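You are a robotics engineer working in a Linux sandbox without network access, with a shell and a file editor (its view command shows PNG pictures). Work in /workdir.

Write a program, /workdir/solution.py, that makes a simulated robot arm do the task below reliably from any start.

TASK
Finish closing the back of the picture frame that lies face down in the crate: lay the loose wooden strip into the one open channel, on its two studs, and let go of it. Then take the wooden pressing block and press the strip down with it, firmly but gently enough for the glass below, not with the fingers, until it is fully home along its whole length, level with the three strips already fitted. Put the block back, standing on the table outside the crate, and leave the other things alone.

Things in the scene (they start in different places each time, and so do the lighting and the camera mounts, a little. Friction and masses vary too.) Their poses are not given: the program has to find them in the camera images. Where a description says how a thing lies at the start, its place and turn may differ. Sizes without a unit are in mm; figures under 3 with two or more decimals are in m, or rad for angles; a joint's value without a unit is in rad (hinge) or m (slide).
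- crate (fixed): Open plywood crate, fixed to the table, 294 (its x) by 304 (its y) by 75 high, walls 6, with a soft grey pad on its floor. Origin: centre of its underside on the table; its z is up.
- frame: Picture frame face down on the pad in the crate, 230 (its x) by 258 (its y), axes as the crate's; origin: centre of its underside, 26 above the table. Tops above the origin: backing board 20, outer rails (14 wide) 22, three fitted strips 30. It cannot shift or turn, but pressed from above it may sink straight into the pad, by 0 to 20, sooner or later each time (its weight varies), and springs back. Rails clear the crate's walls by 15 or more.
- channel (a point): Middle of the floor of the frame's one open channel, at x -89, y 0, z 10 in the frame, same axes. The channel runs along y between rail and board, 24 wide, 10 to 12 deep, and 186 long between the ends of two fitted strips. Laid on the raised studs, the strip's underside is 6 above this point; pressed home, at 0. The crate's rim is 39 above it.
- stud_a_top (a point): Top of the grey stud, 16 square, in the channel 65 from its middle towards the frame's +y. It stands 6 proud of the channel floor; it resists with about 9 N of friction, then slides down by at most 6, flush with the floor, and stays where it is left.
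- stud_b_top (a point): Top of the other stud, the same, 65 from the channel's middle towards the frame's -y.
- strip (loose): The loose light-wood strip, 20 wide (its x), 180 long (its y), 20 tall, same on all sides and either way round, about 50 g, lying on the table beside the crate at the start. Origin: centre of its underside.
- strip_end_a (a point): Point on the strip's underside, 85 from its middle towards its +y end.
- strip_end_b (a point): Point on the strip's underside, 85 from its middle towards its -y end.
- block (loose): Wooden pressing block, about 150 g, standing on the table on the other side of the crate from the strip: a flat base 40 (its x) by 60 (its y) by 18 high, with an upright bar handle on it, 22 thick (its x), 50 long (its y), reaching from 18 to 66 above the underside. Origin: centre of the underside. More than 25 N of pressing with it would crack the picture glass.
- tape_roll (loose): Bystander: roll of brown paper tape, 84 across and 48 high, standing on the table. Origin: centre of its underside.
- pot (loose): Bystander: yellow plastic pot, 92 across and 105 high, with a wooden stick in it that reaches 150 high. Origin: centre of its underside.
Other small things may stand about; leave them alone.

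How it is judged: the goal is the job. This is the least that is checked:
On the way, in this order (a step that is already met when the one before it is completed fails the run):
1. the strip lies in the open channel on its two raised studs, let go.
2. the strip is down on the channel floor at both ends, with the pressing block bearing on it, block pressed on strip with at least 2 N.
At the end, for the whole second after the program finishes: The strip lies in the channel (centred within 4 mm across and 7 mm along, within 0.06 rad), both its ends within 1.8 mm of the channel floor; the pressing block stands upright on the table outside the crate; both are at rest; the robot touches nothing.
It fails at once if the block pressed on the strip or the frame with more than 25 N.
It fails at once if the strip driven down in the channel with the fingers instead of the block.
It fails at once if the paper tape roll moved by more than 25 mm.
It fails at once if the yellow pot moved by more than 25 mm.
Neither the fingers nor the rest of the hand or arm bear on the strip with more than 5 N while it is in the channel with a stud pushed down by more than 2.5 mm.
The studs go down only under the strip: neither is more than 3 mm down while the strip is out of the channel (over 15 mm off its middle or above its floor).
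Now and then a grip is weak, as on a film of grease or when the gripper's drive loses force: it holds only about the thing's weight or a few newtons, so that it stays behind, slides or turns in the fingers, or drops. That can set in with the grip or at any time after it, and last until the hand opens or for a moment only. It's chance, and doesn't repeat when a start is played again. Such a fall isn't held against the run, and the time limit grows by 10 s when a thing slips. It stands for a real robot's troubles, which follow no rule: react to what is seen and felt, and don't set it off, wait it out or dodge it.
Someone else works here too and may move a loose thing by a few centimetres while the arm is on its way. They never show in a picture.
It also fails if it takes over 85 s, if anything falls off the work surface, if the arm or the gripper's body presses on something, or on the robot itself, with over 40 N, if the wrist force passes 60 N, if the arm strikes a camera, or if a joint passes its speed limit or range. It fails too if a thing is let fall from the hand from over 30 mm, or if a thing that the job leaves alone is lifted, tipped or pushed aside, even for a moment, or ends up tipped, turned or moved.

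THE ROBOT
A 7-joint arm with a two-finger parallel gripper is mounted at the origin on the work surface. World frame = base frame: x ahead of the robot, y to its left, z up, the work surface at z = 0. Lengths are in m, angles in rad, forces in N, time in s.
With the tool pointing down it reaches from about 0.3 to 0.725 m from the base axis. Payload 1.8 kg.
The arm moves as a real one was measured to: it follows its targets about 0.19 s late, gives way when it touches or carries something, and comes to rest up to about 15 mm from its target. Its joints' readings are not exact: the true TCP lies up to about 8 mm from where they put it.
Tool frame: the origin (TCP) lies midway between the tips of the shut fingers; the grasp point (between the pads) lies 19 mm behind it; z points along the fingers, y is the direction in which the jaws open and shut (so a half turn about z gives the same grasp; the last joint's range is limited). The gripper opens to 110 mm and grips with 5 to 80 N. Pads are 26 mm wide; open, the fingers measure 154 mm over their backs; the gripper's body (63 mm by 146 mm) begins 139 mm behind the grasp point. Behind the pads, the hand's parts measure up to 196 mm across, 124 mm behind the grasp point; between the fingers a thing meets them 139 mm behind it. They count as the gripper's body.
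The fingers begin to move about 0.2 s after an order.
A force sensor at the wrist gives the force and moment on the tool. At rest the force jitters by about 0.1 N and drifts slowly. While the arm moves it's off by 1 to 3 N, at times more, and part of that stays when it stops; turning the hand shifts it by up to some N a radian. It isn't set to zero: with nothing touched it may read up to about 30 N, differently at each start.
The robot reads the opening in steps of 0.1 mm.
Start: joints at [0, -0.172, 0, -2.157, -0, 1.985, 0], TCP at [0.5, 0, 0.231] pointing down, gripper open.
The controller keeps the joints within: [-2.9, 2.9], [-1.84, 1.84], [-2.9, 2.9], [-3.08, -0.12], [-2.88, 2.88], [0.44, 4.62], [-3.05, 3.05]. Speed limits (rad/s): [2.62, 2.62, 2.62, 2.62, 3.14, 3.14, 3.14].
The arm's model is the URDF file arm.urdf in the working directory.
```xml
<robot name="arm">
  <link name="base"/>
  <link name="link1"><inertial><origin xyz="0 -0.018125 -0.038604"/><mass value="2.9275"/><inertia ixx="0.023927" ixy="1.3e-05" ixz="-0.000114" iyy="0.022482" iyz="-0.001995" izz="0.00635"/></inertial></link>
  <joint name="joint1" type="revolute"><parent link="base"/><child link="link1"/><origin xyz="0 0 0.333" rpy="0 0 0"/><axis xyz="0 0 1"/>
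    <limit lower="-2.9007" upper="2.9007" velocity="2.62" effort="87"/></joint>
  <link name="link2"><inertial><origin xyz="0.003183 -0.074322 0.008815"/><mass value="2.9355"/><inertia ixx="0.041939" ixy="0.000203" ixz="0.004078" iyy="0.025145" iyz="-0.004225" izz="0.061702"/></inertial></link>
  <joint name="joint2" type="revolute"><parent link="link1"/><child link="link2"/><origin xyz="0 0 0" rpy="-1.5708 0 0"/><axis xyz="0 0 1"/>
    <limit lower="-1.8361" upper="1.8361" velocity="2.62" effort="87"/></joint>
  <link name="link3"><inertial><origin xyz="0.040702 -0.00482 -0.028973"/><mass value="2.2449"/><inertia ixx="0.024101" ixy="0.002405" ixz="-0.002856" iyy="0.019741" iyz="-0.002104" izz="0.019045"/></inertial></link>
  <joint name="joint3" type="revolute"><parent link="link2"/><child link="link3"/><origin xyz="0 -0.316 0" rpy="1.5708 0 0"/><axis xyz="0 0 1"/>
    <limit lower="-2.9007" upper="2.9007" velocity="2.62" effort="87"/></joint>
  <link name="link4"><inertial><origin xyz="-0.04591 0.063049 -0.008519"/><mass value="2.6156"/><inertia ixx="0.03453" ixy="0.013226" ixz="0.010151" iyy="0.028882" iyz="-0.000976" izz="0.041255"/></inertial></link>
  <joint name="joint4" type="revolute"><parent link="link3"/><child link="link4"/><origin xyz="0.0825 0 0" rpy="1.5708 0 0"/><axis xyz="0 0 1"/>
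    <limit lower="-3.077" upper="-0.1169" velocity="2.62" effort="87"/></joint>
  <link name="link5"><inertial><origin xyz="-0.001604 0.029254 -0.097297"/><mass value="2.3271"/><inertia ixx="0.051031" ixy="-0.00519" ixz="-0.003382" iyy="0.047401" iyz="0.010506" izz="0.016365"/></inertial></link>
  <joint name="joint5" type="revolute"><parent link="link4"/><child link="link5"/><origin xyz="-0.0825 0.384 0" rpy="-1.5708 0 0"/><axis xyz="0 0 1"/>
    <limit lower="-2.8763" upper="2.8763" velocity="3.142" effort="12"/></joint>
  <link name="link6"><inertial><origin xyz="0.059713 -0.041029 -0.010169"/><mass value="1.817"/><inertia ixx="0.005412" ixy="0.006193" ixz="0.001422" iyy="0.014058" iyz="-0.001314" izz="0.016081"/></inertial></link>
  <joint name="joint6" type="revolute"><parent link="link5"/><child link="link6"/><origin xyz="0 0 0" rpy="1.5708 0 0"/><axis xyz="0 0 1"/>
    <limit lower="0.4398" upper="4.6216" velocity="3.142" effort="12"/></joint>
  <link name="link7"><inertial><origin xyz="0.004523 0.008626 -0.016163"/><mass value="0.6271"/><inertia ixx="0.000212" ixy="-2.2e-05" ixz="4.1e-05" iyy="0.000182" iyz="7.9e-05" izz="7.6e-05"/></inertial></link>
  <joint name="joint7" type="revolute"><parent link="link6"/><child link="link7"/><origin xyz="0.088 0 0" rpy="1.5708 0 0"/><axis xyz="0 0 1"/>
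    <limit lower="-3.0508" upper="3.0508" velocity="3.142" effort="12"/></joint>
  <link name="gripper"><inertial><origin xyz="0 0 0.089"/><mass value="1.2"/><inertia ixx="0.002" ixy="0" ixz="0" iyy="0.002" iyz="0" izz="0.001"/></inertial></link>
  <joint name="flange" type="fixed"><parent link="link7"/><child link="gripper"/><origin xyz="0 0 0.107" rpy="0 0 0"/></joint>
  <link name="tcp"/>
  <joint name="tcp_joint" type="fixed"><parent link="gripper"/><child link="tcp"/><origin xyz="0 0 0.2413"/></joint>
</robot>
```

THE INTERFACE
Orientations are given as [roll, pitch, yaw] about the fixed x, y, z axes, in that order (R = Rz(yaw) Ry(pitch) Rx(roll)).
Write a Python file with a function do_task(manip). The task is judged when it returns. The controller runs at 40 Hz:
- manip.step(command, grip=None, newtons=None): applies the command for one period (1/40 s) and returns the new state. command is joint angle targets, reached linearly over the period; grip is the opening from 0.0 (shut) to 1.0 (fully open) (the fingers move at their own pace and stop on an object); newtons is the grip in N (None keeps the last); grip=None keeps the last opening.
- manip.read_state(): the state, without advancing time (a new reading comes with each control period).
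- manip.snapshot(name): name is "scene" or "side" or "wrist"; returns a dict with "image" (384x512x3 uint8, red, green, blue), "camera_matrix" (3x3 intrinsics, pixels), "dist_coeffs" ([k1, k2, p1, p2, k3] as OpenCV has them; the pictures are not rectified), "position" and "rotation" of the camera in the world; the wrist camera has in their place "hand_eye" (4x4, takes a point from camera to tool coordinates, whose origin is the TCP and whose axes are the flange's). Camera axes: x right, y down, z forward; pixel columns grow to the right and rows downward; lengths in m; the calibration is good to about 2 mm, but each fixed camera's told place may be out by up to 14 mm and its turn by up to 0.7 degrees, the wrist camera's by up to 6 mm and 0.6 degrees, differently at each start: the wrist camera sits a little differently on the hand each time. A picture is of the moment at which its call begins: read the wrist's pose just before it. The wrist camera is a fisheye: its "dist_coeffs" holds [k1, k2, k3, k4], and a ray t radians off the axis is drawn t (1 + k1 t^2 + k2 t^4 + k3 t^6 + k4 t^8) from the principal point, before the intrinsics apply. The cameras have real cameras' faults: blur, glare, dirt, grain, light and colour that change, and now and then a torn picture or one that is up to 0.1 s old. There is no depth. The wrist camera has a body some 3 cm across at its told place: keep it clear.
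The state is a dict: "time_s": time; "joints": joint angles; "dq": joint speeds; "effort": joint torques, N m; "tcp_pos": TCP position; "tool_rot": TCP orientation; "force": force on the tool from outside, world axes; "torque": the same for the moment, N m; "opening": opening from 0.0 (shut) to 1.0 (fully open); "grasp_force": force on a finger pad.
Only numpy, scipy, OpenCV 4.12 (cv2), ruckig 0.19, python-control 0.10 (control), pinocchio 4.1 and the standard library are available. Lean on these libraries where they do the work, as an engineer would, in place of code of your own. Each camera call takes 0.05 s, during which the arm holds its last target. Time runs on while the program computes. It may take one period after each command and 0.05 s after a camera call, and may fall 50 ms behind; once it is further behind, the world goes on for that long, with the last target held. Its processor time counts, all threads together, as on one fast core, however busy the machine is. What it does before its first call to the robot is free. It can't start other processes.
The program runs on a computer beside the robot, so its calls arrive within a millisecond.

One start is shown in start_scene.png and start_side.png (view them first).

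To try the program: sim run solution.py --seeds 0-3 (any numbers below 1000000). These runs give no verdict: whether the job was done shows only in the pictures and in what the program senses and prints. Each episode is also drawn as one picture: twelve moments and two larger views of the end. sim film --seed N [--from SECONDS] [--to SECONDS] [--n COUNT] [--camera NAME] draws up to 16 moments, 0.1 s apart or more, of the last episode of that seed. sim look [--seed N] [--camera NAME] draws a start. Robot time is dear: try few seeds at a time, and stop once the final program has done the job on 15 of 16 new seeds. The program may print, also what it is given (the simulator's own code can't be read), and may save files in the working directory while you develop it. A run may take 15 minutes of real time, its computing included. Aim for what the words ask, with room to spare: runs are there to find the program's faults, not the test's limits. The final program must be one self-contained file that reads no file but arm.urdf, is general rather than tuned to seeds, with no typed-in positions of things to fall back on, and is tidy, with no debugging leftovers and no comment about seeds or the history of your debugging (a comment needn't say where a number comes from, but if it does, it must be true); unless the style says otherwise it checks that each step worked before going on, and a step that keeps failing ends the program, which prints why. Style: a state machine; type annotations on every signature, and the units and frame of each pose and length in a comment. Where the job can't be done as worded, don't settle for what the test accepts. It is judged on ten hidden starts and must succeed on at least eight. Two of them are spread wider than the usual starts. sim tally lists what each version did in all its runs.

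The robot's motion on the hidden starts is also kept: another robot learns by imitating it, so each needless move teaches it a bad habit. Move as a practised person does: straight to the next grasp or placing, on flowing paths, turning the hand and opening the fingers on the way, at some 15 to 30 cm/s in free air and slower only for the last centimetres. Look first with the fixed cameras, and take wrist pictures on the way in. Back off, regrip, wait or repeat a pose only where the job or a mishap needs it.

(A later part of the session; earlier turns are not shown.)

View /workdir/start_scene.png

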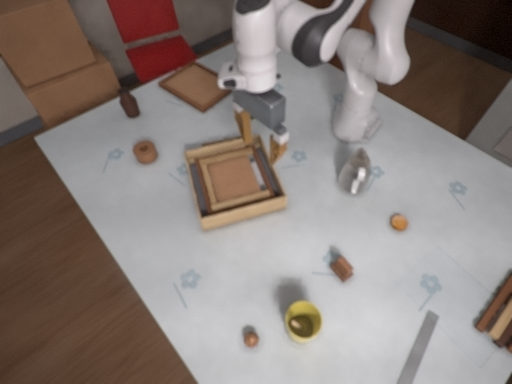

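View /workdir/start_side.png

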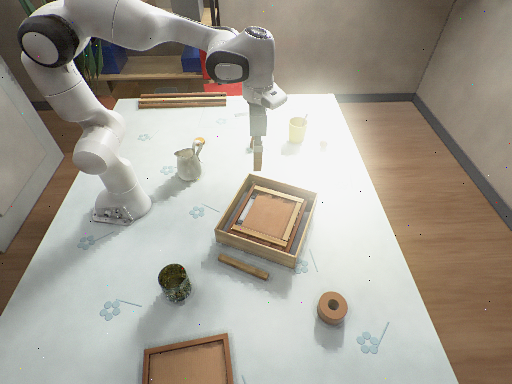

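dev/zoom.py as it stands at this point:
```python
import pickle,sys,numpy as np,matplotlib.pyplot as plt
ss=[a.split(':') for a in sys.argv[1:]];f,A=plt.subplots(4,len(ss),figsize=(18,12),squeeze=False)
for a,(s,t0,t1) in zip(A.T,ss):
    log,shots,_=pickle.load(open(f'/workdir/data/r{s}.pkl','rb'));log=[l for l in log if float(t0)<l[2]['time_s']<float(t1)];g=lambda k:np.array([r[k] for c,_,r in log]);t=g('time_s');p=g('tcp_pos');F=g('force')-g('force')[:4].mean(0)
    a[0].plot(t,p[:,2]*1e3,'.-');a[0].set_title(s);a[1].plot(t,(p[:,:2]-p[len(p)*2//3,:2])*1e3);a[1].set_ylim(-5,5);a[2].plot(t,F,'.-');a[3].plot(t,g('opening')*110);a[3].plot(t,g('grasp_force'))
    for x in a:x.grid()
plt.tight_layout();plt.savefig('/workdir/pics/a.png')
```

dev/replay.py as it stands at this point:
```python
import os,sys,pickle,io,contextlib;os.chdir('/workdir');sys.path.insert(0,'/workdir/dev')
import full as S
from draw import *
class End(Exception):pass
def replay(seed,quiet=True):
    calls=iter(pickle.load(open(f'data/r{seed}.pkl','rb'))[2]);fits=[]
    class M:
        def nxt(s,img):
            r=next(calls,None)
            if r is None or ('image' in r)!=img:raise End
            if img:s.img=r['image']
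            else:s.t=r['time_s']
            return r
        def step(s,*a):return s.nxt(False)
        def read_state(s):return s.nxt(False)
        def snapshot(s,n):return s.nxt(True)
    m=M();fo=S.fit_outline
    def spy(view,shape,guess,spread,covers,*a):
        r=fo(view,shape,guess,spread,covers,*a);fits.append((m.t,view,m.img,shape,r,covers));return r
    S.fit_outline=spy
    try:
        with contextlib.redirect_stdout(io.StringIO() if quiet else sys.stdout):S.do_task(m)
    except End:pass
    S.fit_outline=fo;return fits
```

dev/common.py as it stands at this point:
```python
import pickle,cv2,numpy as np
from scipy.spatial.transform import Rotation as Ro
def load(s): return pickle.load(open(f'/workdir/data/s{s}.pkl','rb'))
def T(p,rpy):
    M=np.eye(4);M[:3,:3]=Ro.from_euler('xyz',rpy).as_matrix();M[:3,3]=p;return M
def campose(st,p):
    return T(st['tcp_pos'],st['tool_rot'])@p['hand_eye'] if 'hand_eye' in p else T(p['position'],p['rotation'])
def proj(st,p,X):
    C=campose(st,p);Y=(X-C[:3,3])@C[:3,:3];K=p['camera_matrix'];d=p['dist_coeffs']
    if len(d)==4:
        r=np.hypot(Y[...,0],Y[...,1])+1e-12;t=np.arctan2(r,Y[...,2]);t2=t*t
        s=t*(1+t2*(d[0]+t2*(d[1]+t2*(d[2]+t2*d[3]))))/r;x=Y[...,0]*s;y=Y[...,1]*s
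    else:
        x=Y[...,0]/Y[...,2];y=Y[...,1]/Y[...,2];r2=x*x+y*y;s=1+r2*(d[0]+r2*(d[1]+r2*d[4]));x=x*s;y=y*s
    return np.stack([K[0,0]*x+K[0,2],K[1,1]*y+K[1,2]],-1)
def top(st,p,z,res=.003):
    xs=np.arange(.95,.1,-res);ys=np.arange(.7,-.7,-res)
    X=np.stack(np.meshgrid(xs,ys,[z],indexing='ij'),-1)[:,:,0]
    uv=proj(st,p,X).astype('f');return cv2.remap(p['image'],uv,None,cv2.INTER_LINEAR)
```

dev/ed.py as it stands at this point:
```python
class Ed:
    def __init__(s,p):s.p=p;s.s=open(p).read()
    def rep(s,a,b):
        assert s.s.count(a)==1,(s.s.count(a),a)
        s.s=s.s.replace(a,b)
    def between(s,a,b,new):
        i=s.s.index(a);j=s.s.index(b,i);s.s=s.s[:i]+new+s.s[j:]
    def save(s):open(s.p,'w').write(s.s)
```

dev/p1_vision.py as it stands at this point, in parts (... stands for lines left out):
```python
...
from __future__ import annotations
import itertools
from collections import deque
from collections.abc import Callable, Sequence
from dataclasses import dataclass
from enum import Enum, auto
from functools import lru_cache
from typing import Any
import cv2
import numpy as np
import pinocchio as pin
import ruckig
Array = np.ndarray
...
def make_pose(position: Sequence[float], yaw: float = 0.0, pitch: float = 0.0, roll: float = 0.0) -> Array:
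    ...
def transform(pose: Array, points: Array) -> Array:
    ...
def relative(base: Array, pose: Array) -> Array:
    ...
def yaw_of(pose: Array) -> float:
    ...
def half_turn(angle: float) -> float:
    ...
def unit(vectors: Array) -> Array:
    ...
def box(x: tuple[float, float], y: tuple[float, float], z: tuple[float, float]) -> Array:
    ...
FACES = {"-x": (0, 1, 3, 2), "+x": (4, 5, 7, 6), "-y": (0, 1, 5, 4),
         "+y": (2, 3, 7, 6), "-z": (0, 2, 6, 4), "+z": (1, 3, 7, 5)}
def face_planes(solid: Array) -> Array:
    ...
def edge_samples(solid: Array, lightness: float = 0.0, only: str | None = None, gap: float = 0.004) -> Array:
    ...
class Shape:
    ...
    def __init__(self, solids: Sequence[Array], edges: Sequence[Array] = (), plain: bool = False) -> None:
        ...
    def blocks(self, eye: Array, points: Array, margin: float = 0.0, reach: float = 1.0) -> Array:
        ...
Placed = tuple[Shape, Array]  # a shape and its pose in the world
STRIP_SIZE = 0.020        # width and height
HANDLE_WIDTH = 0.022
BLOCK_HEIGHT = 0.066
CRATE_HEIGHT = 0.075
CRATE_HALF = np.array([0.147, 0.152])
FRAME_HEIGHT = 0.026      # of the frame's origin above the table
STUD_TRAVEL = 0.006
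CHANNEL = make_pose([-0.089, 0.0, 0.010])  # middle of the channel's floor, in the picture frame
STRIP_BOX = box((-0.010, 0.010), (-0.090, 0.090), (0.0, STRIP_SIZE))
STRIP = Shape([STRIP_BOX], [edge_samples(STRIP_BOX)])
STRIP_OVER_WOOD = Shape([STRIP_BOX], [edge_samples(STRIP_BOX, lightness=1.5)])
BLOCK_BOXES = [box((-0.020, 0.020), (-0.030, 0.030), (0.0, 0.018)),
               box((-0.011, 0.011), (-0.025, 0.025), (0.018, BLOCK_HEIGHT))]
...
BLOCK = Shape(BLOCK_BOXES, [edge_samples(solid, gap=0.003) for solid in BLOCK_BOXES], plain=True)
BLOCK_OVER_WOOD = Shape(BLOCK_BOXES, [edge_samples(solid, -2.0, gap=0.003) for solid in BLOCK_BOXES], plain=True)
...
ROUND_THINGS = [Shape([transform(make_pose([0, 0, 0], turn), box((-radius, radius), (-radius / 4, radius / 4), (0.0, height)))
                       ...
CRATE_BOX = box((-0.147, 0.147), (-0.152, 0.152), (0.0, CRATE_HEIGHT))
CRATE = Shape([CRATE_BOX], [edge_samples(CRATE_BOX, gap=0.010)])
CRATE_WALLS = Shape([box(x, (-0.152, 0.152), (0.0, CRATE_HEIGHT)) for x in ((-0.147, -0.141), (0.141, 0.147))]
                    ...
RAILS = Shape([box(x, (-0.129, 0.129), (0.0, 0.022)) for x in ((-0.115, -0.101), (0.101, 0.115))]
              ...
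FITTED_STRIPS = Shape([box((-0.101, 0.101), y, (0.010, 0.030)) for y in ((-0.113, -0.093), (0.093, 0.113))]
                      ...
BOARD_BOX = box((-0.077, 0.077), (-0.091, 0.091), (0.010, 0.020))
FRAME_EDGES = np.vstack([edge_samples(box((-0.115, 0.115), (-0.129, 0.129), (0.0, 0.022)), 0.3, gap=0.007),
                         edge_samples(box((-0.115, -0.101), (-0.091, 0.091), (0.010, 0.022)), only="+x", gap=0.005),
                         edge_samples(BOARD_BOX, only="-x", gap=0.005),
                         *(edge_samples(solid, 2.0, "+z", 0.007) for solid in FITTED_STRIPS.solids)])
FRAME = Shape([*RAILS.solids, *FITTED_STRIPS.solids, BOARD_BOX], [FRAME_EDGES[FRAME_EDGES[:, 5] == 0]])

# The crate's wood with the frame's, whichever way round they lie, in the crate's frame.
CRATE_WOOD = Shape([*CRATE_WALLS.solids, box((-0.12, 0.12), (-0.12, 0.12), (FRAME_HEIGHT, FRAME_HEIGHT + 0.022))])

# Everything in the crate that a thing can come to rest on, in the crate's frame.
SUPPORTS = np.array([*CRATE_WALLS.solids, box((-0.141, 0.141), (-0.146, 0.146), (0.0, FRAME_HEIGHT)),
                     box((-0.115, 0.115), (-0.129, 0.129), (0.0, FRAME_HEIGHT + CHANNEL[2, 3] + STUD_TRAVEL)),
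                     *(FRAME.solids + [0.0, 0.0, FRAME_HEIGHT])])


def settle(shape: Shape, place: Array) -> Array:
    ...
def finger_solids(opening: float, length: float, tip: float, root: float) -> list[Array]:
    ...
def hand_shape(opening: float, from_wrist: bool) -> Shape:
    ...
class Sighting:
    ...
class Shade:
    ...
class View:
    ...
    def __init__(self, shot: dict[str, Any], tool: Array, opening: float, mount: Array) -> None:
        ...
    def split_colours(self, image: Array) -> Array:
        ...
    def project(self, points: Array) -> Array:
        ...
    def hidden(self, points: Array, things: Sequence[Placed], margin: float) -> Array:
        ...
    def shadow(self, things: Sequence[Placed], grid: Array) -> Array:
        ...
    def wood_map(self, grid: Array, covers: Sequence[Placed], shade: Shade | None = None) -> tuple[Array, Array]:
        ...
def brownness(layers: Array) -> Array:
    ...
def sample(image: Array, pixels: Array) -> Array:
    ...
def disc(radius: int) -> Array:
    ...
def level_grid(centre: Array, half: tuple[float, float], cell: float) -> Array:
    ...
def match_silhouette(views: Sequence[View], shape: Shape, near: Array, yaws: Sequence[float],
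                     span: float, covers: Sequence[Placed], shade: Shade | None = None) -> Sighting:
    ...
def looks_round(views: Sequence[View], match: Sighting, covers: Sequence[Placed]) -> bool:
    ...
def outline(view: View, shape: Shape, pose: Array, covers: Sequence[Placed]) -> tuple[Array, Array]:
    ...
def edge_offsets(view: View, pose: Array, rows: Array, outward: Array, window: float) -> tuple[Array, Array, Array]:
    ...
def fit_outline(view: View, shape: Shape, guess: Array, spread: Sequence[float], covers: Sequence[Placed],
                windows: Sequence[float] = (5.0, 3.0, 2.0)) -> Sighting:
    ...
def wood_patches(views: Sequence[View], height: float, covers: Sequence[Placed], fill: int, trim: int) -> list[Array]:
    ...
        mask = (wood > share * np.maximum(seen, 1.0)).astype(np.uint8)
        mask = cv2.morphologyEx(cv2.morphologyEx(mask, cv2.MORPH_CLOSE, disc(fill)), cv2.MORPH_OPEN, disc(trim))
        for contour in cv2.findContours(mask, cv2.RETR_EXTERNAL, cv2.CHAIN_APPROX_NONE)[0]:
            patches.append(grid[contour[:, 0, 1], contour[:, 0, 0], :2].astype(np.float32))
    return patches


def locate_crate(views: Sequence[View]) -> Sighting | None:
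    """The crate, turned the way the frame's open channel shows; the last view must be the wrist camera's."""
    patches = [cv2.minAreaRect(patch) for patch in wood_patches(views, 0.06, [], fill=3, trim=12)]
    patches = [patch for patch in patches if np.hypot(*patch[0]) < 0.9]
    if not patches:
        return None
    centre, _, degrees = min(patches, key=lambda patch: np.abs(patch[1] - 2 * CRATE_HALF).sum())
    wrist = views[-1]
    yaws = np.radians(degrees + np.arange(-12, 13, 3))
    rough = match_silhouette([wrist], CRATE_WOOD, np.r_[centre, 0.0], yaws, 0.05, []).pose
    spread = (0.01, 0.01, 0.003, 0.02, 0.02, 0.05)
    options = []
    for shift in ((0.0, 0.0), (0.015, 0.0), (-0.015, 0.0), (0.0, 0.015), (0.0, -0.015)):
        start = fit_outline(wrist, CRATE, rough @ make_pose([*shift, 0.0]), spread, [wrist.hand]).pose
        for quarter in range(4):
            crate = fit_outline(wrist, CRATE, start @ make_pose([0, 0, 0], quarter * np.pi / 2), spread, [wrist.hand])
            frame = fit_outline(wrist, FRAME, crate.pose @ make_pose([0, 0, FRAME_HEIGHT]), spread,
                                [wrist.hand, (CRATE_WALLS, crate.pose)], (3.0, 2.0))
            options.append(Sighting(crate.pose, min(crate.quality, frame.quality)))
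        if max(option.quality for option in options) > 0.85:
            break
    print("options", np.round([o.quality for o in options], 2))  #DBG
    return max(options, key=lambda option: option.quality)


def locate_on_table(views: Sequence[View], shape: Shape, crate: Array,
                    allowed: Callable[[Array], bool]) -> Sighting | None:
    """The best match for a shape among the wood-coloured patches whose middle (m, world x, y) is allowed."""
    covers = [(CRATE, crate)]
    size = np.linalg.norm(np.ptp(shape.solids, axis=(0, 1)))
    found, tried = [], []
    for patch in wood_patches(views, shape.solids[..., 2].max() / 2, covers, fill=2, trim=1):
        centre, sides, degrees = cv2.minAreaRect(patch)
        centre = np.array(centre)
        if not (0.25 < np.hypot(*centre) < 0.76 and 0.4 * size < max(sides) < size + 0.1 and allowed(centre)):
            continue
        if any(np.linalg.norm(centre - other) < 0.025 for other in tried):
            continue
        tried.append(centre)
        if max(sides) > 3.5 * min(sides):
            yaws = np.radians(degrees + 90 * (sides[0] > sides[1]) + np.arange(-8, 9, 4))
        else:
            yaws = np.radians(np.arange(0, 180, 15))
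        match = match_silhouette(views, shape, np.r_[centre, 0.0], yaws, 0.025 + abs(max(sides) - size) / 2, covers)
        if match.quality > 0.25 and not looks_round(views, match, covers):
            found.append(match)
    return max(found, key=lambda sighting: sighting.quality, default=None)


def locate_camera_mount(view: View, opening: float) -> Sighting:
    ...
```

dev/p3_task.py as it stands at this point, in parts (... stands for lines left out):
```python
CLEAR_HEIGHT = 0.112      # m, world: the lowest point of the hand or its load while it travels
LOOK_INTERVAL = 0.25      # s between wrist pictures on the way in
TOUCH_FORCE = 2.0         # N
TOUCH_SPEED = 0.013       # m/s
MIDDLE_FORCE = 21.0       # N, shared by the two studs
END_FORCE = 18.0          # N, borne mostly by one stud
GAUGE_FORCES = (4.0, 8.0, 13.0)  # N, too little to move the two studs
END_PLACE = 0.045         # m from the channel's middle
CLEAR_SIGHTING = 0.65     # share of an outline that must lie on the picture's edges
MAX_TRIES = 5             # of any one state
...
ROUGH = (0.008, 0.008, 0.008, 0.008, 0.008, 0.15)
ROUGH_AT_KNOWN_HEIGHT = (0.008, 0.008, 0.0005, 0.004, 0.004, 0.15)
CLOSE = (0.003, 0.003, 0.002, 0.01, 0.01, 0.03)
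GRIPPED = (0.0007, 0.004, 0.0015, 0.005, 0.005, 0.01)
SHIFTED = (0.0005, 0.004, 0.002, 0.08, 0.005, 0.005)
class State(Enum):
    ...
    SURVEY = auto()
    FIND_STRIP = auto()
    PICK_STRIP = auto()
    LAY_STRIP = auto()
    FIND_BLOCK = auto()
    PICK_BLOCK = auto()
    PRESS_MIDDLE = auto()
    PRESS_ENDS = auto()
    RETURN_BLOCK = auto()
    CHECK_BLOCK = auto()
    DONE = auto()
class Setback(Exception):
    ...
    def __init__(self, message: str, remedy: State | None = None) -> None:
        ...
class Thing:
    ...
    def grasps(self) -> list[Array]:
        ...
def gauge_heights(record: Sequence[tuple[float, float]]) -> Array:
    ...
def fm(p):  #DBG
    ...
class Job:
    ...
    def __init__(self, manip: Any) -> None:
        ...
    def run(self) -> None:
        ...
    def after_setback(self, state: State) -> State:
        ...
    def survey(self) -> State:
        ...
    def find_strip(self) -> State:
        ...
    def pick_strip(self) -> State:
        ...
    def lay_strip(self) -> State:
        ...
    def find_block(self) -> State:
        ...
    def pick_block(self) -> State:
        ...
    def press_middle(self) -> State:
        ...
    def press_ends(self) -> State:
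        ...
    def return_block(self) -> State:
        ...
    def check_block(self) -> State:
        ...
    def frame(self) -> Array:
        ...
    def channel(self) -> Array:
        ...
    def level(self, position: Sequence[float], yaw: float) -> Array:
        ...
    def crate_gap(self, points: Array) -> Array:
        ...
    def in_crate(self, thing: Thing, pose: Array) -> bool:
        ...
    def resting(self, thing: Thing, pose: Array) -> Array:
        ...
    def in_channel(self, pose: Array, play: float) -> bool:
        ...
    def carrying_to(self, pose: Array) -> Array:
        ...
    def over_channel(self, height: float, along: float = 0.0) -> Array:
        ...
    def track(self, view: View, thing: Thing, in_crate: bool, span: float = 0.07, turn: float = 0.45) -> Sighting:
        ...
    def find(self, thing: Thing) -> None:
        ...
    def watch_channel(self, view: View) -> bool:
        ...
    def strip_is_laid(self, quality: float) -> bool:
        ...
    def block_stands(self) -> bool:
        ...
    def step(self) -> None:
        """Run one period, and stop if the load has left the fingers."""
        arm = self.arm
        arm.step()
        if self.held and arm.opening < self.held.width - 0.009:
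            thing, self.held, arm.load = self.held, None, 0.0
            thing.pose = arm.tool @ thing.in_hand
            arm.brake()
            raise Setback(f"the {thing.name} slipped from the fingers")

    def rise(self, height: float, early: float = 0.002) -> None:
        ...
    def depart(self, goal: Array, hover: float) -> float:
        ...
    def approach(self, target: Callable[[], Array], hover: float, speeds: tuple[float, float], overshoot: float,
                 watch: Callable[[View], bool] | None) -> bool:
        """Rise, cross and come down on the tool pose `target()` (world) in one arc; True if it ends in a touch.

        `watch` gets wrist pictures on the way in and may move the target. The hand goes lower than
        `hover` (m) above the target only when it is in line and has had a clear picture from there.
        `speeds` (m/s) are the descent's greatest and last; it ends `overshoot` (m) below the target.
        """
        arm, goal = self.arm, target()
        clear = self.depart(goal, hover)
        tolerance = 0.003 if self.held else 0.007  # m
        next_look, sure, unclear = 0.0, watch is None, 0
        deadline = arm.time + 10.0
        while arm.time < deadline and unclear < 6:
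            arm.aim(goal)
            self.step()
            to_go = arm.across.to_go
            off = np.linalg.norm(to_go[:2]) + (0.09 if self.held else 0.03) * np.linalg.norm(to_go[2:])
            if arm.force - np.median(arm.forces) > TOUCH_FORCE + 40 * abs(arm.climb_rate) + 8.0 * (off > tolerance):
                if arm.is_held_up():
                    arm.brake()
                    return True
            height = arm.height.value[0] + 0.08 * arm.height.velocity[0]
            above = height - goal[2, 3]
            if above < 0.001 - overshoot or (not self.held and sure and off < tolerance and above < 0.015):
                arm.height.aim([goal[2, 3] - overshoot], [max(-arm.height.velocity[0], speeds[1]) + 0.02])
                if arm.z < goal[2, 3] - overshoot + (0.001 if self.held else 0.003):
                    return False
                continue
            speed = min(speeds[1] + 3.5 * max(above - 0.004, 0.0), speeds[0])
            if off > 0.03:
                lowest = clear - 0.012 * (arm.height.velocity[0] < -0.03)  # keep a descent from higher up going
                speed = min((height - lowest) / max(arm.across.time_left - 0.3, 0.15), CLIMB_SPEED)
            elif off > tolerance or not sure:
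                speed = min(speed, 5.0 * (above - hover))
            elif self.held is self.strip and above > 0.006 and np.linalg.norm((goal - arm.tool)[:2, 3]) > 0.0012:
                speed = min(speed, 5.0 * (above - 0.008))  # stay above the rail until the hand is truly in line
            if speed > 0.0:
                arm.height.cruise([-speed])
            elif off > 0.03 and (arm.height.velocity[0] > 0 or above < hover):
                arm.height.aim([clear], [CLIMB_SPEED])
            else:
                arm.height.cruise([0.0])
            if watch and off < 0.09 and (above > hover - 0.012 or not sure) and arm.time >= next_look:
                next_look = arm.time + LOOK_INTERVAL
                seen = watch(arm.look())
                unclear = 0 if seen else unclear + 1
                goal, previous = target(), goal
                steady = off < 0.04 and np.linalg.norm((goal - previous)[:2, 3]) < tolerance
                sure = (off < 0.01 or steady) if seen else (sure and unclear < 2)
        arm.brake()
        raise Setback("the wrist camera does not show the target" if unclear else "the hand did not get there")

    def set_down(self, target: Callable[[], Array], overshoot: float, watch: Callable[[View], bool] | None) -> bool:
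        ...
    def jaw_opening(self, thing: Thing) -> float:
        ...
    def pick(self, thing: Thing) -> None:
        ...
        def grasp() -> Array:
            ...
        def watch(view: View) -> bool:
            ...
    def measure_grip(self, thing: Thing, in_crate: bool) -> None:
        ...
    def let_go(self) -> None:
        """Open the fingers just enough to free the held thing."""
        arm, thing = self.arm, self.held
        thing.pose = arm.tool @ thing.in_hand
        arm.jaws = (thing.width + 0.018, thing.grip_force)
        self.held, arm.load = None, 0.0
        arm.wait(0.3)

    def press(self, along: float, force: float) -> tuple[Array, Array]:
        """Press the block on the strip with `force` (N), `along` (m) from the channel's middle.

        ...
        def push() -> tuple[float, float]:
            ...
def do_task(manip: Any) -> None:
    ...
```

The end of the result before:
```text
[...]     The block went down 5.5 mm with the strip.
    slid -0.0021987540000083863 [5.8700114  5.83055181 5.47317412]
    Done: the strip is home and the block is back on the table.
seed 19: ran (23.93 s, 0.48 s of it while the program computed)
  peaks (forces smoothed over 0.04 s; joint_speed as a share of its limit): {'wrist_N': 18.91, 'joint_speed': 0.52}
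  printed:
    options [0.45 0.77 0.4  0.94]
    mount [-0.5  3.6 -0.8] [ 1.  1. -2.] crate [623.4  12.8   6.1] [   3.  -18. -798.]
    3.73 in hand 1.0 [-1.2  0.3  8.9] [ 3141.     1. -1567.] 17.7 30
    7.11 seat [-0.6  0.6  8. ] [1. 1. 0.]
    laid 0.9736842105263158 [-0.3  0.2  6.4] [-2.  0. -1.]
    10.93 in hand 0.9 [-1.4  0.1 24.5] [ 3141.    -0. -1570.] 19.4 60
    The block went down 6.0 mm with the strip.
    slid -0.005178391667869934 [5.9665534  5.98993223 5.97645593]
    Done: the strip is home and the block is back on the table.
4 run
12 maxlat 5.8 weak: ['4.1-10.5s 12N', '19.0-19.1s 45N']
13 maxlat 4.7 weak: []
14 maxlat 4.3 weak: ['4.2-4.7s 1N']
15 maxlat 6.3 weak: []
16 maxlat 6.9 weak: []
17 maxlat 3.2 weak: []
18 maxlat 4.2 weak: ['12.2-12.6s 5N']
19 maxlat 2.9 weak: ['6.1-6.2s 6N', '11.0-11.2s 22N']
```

```bash
cd /workdir/dev; python3 zoom.py 12:6.5:11 19:5.5:7.7 16:6:8.3; awk '/^seed 12: ran \(29/{p=1} /^seed 13/{p=0} p' all.log | grep -E 'frame' | head -20; cat > t9.py <<'E'
from replay import *
from common import load
ims=[];ms=S.match_silhouette
def spy(v,sh,near,yaws,*a):
    r=ms(v,sh,near,yaws,*a);print(near,np.degrees(yaws[4]),r.pose[:3,3],np.degrees(S.yaw_of(r.pose)),r.quality);return r
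S.match_silhouette=spy
for s in (17,18):
    d=load(s);st=d['state'];tool=S.make_pose(st['tcp_pos'],*st['tool_rot'][::-1]);m=S.locate_camera_mount(S.View(d['shots'][2][2],tool,.11,np.eye(4)),.11)
    V=[S.View(p,tool,.11,m.pose) for n,_,p in d['shots'][:3]];S.locate_crate(V)
    g=S.level_grid(np.array([.65,0,.06]),(.3,.35),.002);ims+=[(v.wood_map(g,[])[0]*255).astype('u1') for v in V]
cv2.imwrite('pics/b.png',tile(ims,3))
E
python3 t9.py
```

View /workdir/pics/a.png

View /workdir/pics/b.png

```text
    6.39 frame 0.93 [592.4  12.3  32.3] [  -5.  -13. -568.] z 121
    6.64 frame 0.98 [593.6  12.8  32.9] [  -5.  -14. -573.] z 121
    6.89 frame 0.96 [594.4  14.4  28.5] [  -6.  -16. -568.] z 111
    7.14 frame 1.00 [593.5  13.3  32.5] [  -5.  -18. -575.] z 92
    7.39 frame 1.00 [593.4  13.4  29.3] [  -4.  -21. -576.] z 76
    7.64 frame 0.99 [593.6  14.4  31.6] [  -3.  -21. -573.] z 64
    10.89 frame 1.00 [593.3  14.9  31.4] [  -2.  -24. -574.] z 51
    16.17 frame 0.90 [600.    9.5  27.1] [  -1.  -22. -578.] z 137
    16.42 frame 0.90 [595.   11.6  38.6] [   0.  -23. -572.] z 137
    16.67 frame 0.93 [594.6  10.8  30.5] [  -2.  -21. -578.] z 129
    16.92 frame 1.00 [594.2  12.5  31.7] [  -2.  -20. -576.] z 116
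    17.17 frame 1.00 [594.1  12.8  32.1] [  -2.  -20. -573.] z 103
[ 0.69067597 -0.07266094  0.        ] 76.6075210571289 [ 0.68267597 -0.10466094  0.        ] 76.6075210571289 0.6645194292068481
options [0.36 0.46 0.4  0.62 0.51 0.58 0.51 0.57 0.35 0.46 0.4  0.62 0.33 0.47
 0.39 0.62 0.39 0.52 0.4  0.64]
[0.62596643 0.06833868 0.        ] 47.290611267089844 [0.59796643 0.02833868 0.        ] 47.290611267089844 0.5835258960723877
options [0.37 0.45 0.35 0.5  0.36 0.48 0.35 0.52 0.36 0.29 0.31 0.37 0.36 0.45
 0.34 0.5  0.36 0.45 0.35 0.5 ]
```

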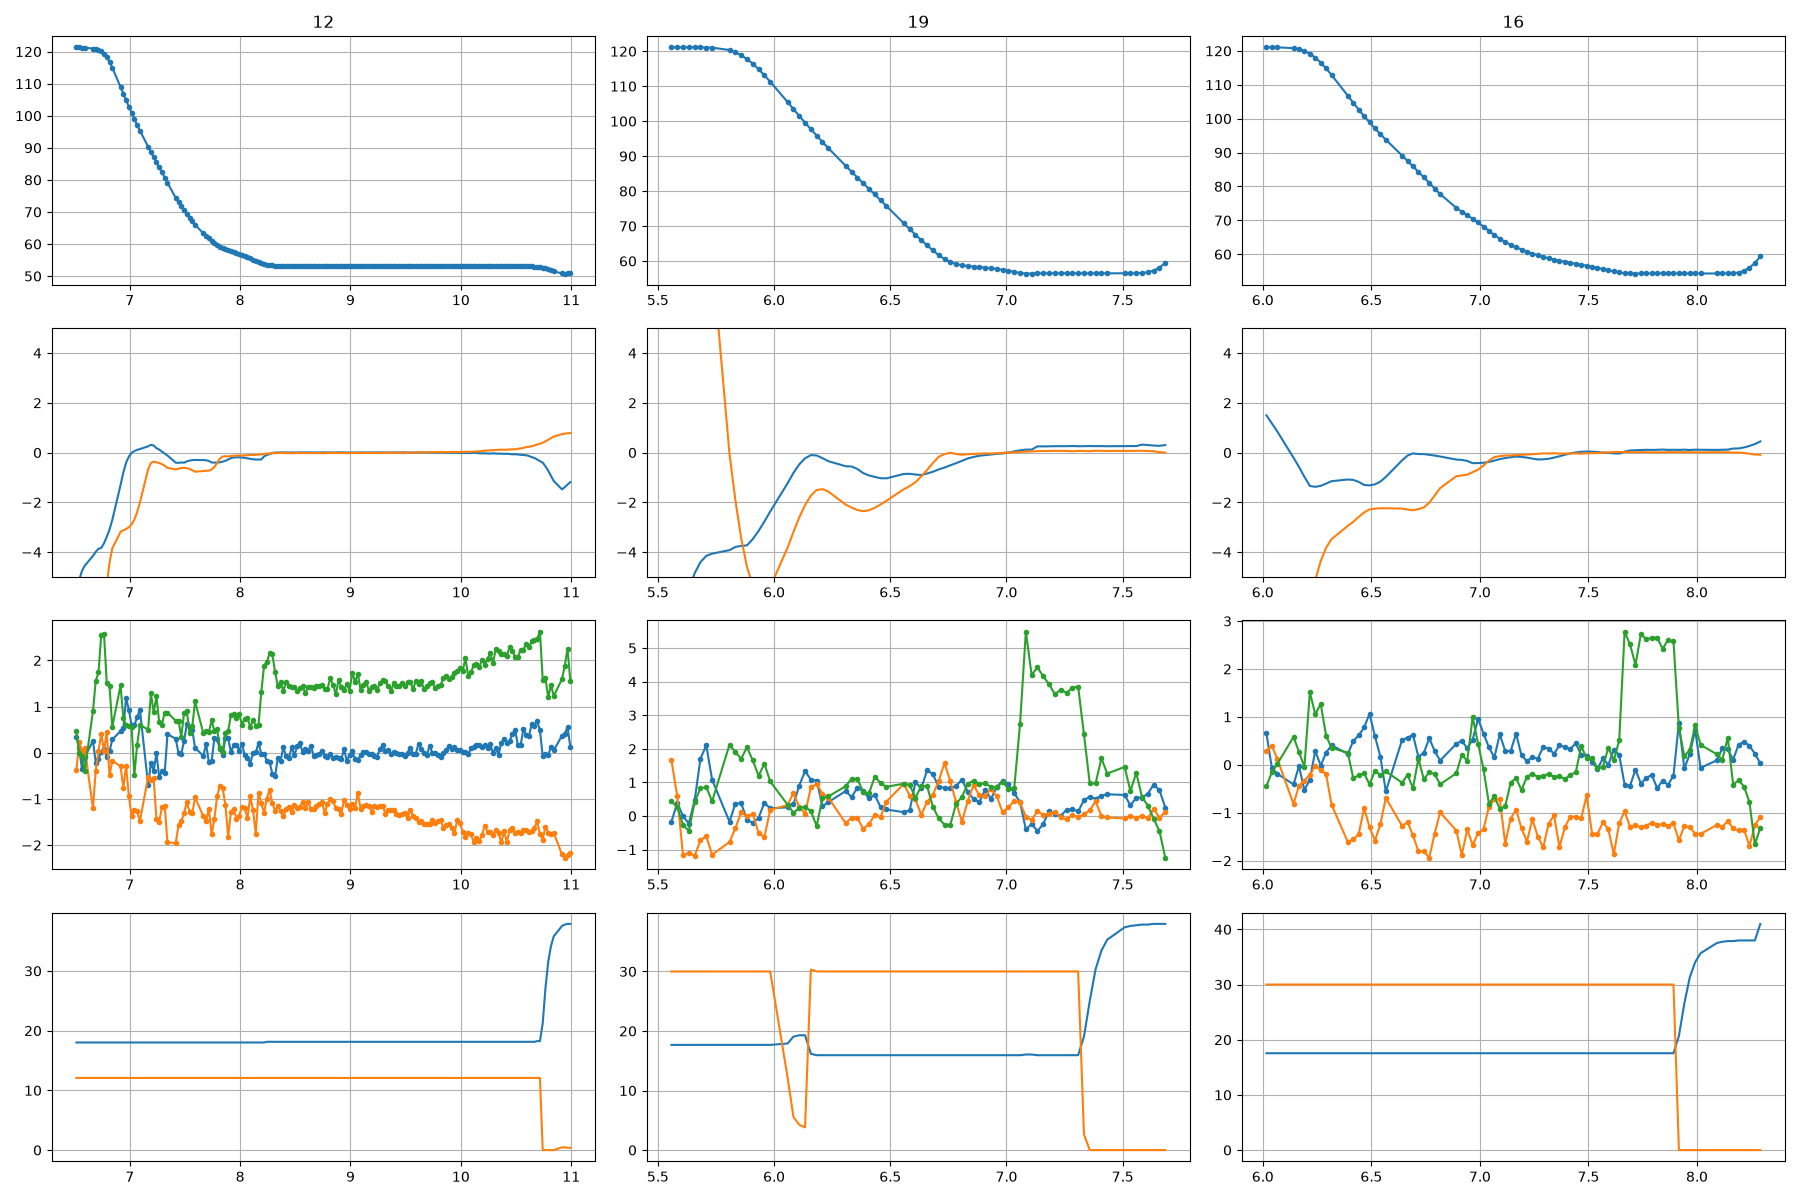

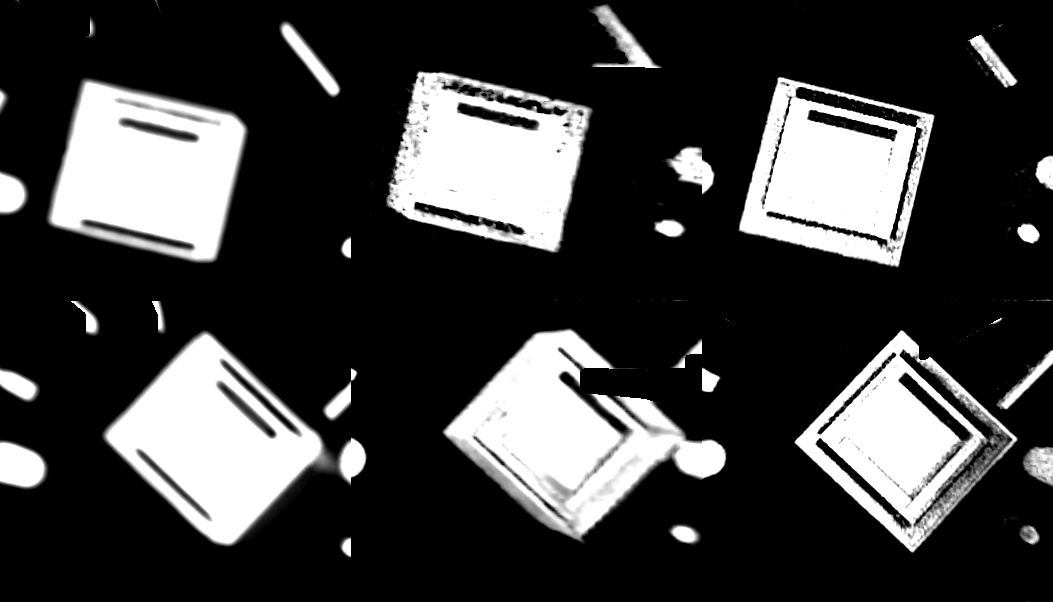

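```bash
cd /workdir/dev; python3 - <<'E'
from ed import Ed
e=Ed('p1_vision.py')
e.between("# The crate's wood with","# Everything in the crate that","")
e.between("    yaws = np.radians(degrees + np.arange(-12","def locate_on_table",'''    rough = match_silhouette(views, CRATE, np.r_[centre, 0.0], np.radians(degrees + np.arange(-12, 13, 4)), 0.04, []).pose
    spread = (0.01, 0.01, 0.003, 0.02, 0.02, 0.05)
    best = Sighting(rough, 0.0)
    for shift in sorted(itertools.product((0.0, 0.02, -0.02), repeat=2), key=np.linalg.norm):
        start = fit_outline(wrist, CRATE, rough @ make_pose([*shift, 0.0]), spread, [wrist.hand], (8.0, 4.0, 2.0)).pose
        turned = min((start @ make_pose([0, 0, 0], quarter * np.pi / 2) for quarter in range(4)),
                     key=lambda pose: wood_in_channel(wrist, pose))
        crate = fit_outline(wrist, CRATE, turned, spread, [wrist.hand])
        frame = fit_outline(wrist, FRAME, crate.pose @ make_pose([0, 0, FRAME_HEIGHT]), spread,
                            [wrist.hand, (CRATE_WALLS, crate.pose)], (3.0, 2.0))
        print("options", round(crate.quality,2), round(frame.quality,2), [round(wood_in_channel(wrist, crate.pose @ make_pose([0, 0, 0], q * np.pi / 2)),2) for q in range(4)])  #DBG
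        best = max(best, Sighting(crate.pose, min(crate.quality, frame.quality)), key=lambda option: option.quality)
        if best.quality > 0.85:
            break
    return best


''')
e.rep("def locate_crate",'''def wood_in_channel(view: View, crate: Array) -> float:
    """How warm the colour is where the open, grey channel would be for this crate pose (world)."""
    floor = transform(CHANNEL, level_grid(np.array([0.0, 0.0, FRAME_HEIGHT + 0.005]), (0.004, 0.08), 0.004))
    spots = transform(crate, floor).reshape(-1, 3)
    warmth, light, _ = sample(view.layers, view.project(spots)[None])[0].T
    seen = ~view.hidden(spots, [view.hand], 0.0)
    return float(np.mean(warmth[seen] / (light[seen] + 0.1))) if seen.any() else np.inf


def locate_crate''')
e.save()
e=Ed('p3_task.py')
e.rep('''                if arm.z < goal[2, 3] - overshoot + (0.001 if self.held else 0.003):
                    return False
''','''                if arm.height.to_go[0] > -0.0005:
                    return False
''')
e.rep('''        thing.pose = arm.tool @ thing.in_hand
        arm.jaws = (thing.width + 0.018, thing.grip_force)
        self.held, arm.load = None, 0.0
        arm.wait(0.3)
''','''        arm.jaws = (thing.width + 0.018, thing.grip_force)
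        arm.wait(0.1)  # the hand settles while the order to the fingers is on its way
        arm.brake()
        thing.pose = arm.tool @ thing.in_hand
        self.held, arm.load = None, 0.0
        arm.wait(0.175)
''')
e.save()
E
python3 t1.py | grep options | paste - - ; sed -i "s/d\['shots'\]\[:3\]/d['shots'][3:6]/" t1.py;  python3 t1.py | grep -E '^[0-9]|options' | sed 's/.*C \[/C [/' | cut -c1-180
```

```text
options 0.92 0.91 [0.03, 0.38, 0.3, 0.4]	options 1.0 1.0 [0.02, 0.43, 0.35, 0.39]
options 1.0 0.89 [0.01, 0.33, 0.37, 0.22]	options 1.0 1.0 [0.03, 0.37, 0.35, 0.34]
options 1.0 1.0 [0.03, 0.38, 0.39, 0.39]	options 1.0 0.95 [0.06, 0.4, 0.34, 0.4]
options 1.0 0.93 [0.05, 0.3, 0.35, 0.25]	options 1.0 0.9 [0.02, 0.35, 0.42, 0.32]
options 1.0 1.0 [0.04, 0.4, 0.35, 0.35]	options 1.0 1.0 [0.03, 0.35, 0.34, 0.34]
options 1.0 1.0 [0.07, 0.38, 0.37, 0.4]	options 1.0 1.0 [0.08, 0.39, 0.36, 0.41]
options 1.0 1.0 [0.05, 0.39, 0.35, 0.31]	options 1.0 0.99 [0.06, 0.39, 0.4, 0.38]
options 1.0 1.0 [0.03, 0.37, 0.29, 0.31]	options 1.0 1.0 [0.02, 0.38, 0.3, 0.35]
options 0.45 0.55 [0.13, 0.38, 0.35, 0.4]	options 0.7 0.57 [0.15, 0.38, 0.41, 0.35]
options 0.46 0.55 [0.13, 0.38, 0.35, 0.4]	options 0.97 1.0 [0.05, 0.4, 0.33, 0.32]
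options 1.0 1.0 [0.04, 0.38, 0.34, 0.31]	options 1.0 0.89 [0.02, 0.32, 0.31, 0.17]
options 1.0 0.95 [0.05, 0.36, 0.41, 0.32]	options 1.0 1.0 [0.02, 0.39, 0.36, 0.35]
options 1.0 0.96 [0.06, 0.36, 0.36, 0.37]	options 1.0 1.0 [0.02, 0.38, 0.33, 0.32]
options 1.0 1.0 [0.05, 0.37, 0.36, 0.4]	
options 1.0 0.91 [0.04, 0.4, 0.39, 0.4]
C [563.3  67.9   4.9] -50 q0.91 F [-0. -0. -0.] 0.91 S [ 610.5 -208.     0. ] 90 q0.74 B [546.5 398.5   0. ] 105 q0.61 0.15 0.19 0.30
options 1.0 1.0 [0.02, 0.43, 0.35, 0.39]
C [683.5 -83.1   7.3] 46 q1.00 F [ 0. -0.  0.] 1.00 S [ 517.5 -304.     0. ] 45 q0.70 B [461.7 217.7   0. ] 45 q0.75 0.15 0.35 0.36
options 1.0 0.89 [0.01, 0.34, 0.37, 0.23]
C [614.5  57.1   3.9] -42 q0.89 F [ 0. -0.  0.] 0.89 S [ 456.  -282.5    0. ] 27 q0.66 B [397.6 268.2   0. ] 105 q0.54 0.14 0.19 0.25
options 1.0 1.0 [0.03, 0.37, 0.35, 0.33]
C [600.   74.2   4.4] 9 q1.00 F [0. 0. 0.] 1.00 S [ 497.4 -302.     0. ] 3 q0.72 B [503.5 292.    0. ] 30 q0.66 0.13 0.37 0.35
options 1.0 1.0 [0.03, 0.38, 0.39, 0.39]
C [709.3  12.5   5.1] -43 q1.00 F [-0.  0. -0.] 1.00 S [ 518.  -235.7    0. ] 124 q0.75 B [425.5 324.5   0. ] 45 q0.56 0.15 0.20 0.35
options 1.0 0.95 [0.06, 0.4, 0.34, 0.4]
C [556.9  88.2   2.3] -22 q0.95 F [0. 0. 0.] 0.95 S [387.9 412.1   0. ] 128 q0.57 B [ 449.1 -339.7    0. ] 45 q0.74 0.14 0.37 0.24
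options 1.0 0.92 [0.07, 0.31, 0.36, 0.26]
C [592.9  92.2   4.2] -13 q0.92 F [-0.  0. -0.] 0.92 S [509.6 351.5   0. ] 115 q0.63 B [ 478.5 -274.5    0. ] -0 q0.73 0.14 0.20 0.32
options 1.0 0.91 [0.02, 0.35, 0.42, 0.31]
C [590.8  21.5   5.1] -28 q0.91 F [-0.  0. -0.] 0.91 S [ 490.3 -246.2    0. ] 67 q0.70 B [334.8 286.3   0. ] 60 q0.36 0.14 0.12 0.17
options 1.0 1.0 [0.04, 0.4, 0.34, 0.35]
C [661.2 -79.5   7.1] 30 q1.00 F [-0. -0.  0.] 1.00 S [493.3 295.6   0. ] 36 q0.57 B [ 506.5 -235.     0. ] 30 q0.72 0.14 0.33 0.22
options 1.0 1.0 [0.03, 0.35, 0.34, 0.34]
C [597.9  43.4   5. ] 29 q1.00 F [-0. -0. -0.] 1.00 S [404.5 315.7   0. ] 56 q0.59 B [ 357.5 -408.     0. ] 75 q0.59 0.14 0.12 0.22
options 1.0 1.0 [0.07, 0.38, 0.37, 0.4]
C [694.1  -7.2   5.7] -36 q1.00 F [ 0. -0.  0.] 1.00 S [ 425.8 -296.5    0. ] 131 q0.57 B [528.8 228.8   0. ] 75 q0.67 0.14 0.21 0.24
options 1.0 1.0 [0.08, 0.39, 0.37, 0.4]
C [659.5 -79.1   7.4] -49 q1.00 F [-0.  0.  0.] 1.00 S [392.7 406.3   0. ] 128 q0.61 B [ 426.6 -356.7    0. ] 90 q0.75 0.15 0.34 0.25
options 1.0 1.0 [0.04, 0.39, 0.35, 0.31]
C [594.6   7.8   5.6] -33 q1.00 F [ 0. -0.  0.] 1.00 S [ 443.9 -420.     0. ] 70 q0.68 B [394.4 382.9   0. ] -0 q0.70 0.14 0.33 0.32
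options 1.0 0.99 [0.06, 0.4, 0.4, 0.37]
C [615.1  29.4   5.6] -25 q0.99 F [0. 0. 0.] 0.99 S [ 544.5 -212.7    0. ] 35 q0.71 B [510.5 304.5   0. ] 30 q0.67 0.15 0.22 0.21
options 1.0 1.0 [0.03, 0.37, 0.29, 0.31]
C [644.5  25.7   5.1] 37 q1.00 F [0. 0. 0.] 1.00 S [460.4 388.2   0. ] 74 q0.61 B [ 561.5 -288.     0. ] 30 q0.70 0.15 0.43 0.38
options 1.0 1.0 [0.02, 0.38, 0.3, 0.36]
C [686.2 -82.3   6.5] -47 q1.00 F [-0.  0. -0.] 1.00 S [514. 252.   0.] 96 q0.58 B [ 420.3 -278.3    0. ] 45 q0.73 0.16 0.31 0.37
options 0.97 1.0 [0.05, 0.41, 0.33, 0.33]
C [ 604.9 -117.5    8.1] -16 q0.97 F [ 0. -0.  0.] 0.97 S [ 511.2 -359.2    0. ] 80 q0.61 B [538.6 376.6   0. ] 75 q0.67 0.15 0.39 0.22
options 1.0 1.0 [0.03, 0.38, 0.34, 0.34]
C [686.7 -74.6   8.9] -14 q1.00 F [-0.  0.  0.] 1.00 S [440.8 244.3   0. ] 130 q0.59 B [ 518.1 -439.9    0. ] 60 q0.69 0.16 0.38 0.29
options 1.0 0.89 [0.02, 0.32, 0.31, 0.17]
C [626.8  55.9   5.5] -43 q0.89 F [ 0. -0. -0.] 0.89 S [496.5 342.    0. ] 45 q0.57 B [ 496. -387.    0.] 150 q0.60 0.15 0.31 0.26
options 1.0 0.93 [0.05, 0.36, 0.41, 0.33]
C [623.4  12.8   6.1] -46 q0.93 F [0. 0. 0.] 0.93 S [508.1 347.7   0. ] 41 q0.62 B [ 388.5 -232.5    0. ] 15 q0.50 0.15 0.34 0.30
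options 1.0 1.0 [0.02, 0.39, 0.36, 0.35]
C [636.2 -89.7   6.9] 2 q1.00 F [0. 0. 0.] 1.00 S [506.6 351.4   0. ] 92 q0.61 B [ 438.8 -345.2    0. ] 60 q0.78 0.15 0.44 0.39
options 1.0 0.96 [0.05, 0.37, 0.36, 0.36]
C [596.6  10.3   4.8] -42 q0.96 F [-0.  0. -0.] 0.96 S [523.9 327.4   0. ] 52 q0.58 B [ 593. -422.    0.] 90 q0.74 0.16 0.34 0.32
options 1.0 1.0 [0.03, 0.38, 0.33, 0.32]
C [631.1 -52.6   6.4] 16 q1.00 F [0. 0. 0.] 1.00 S [495.2 367.6   0. ] 162 q0.51 B [ 356.7 -306.7    0. ] 15 q0.53 0.14 0.30 0.27
options 1.0 1.0 [0.05, 0.37, 0.36, 0.4]
C [696.8  33.3   6.2] -40 q1.00 F [-0.  0. -0.] 1.00 S [ 529.4 -289.3    0. ] 122 q0.60 B [496.7 282.4   0. ] 30 q0.52 0.14 0.28 0.34
```

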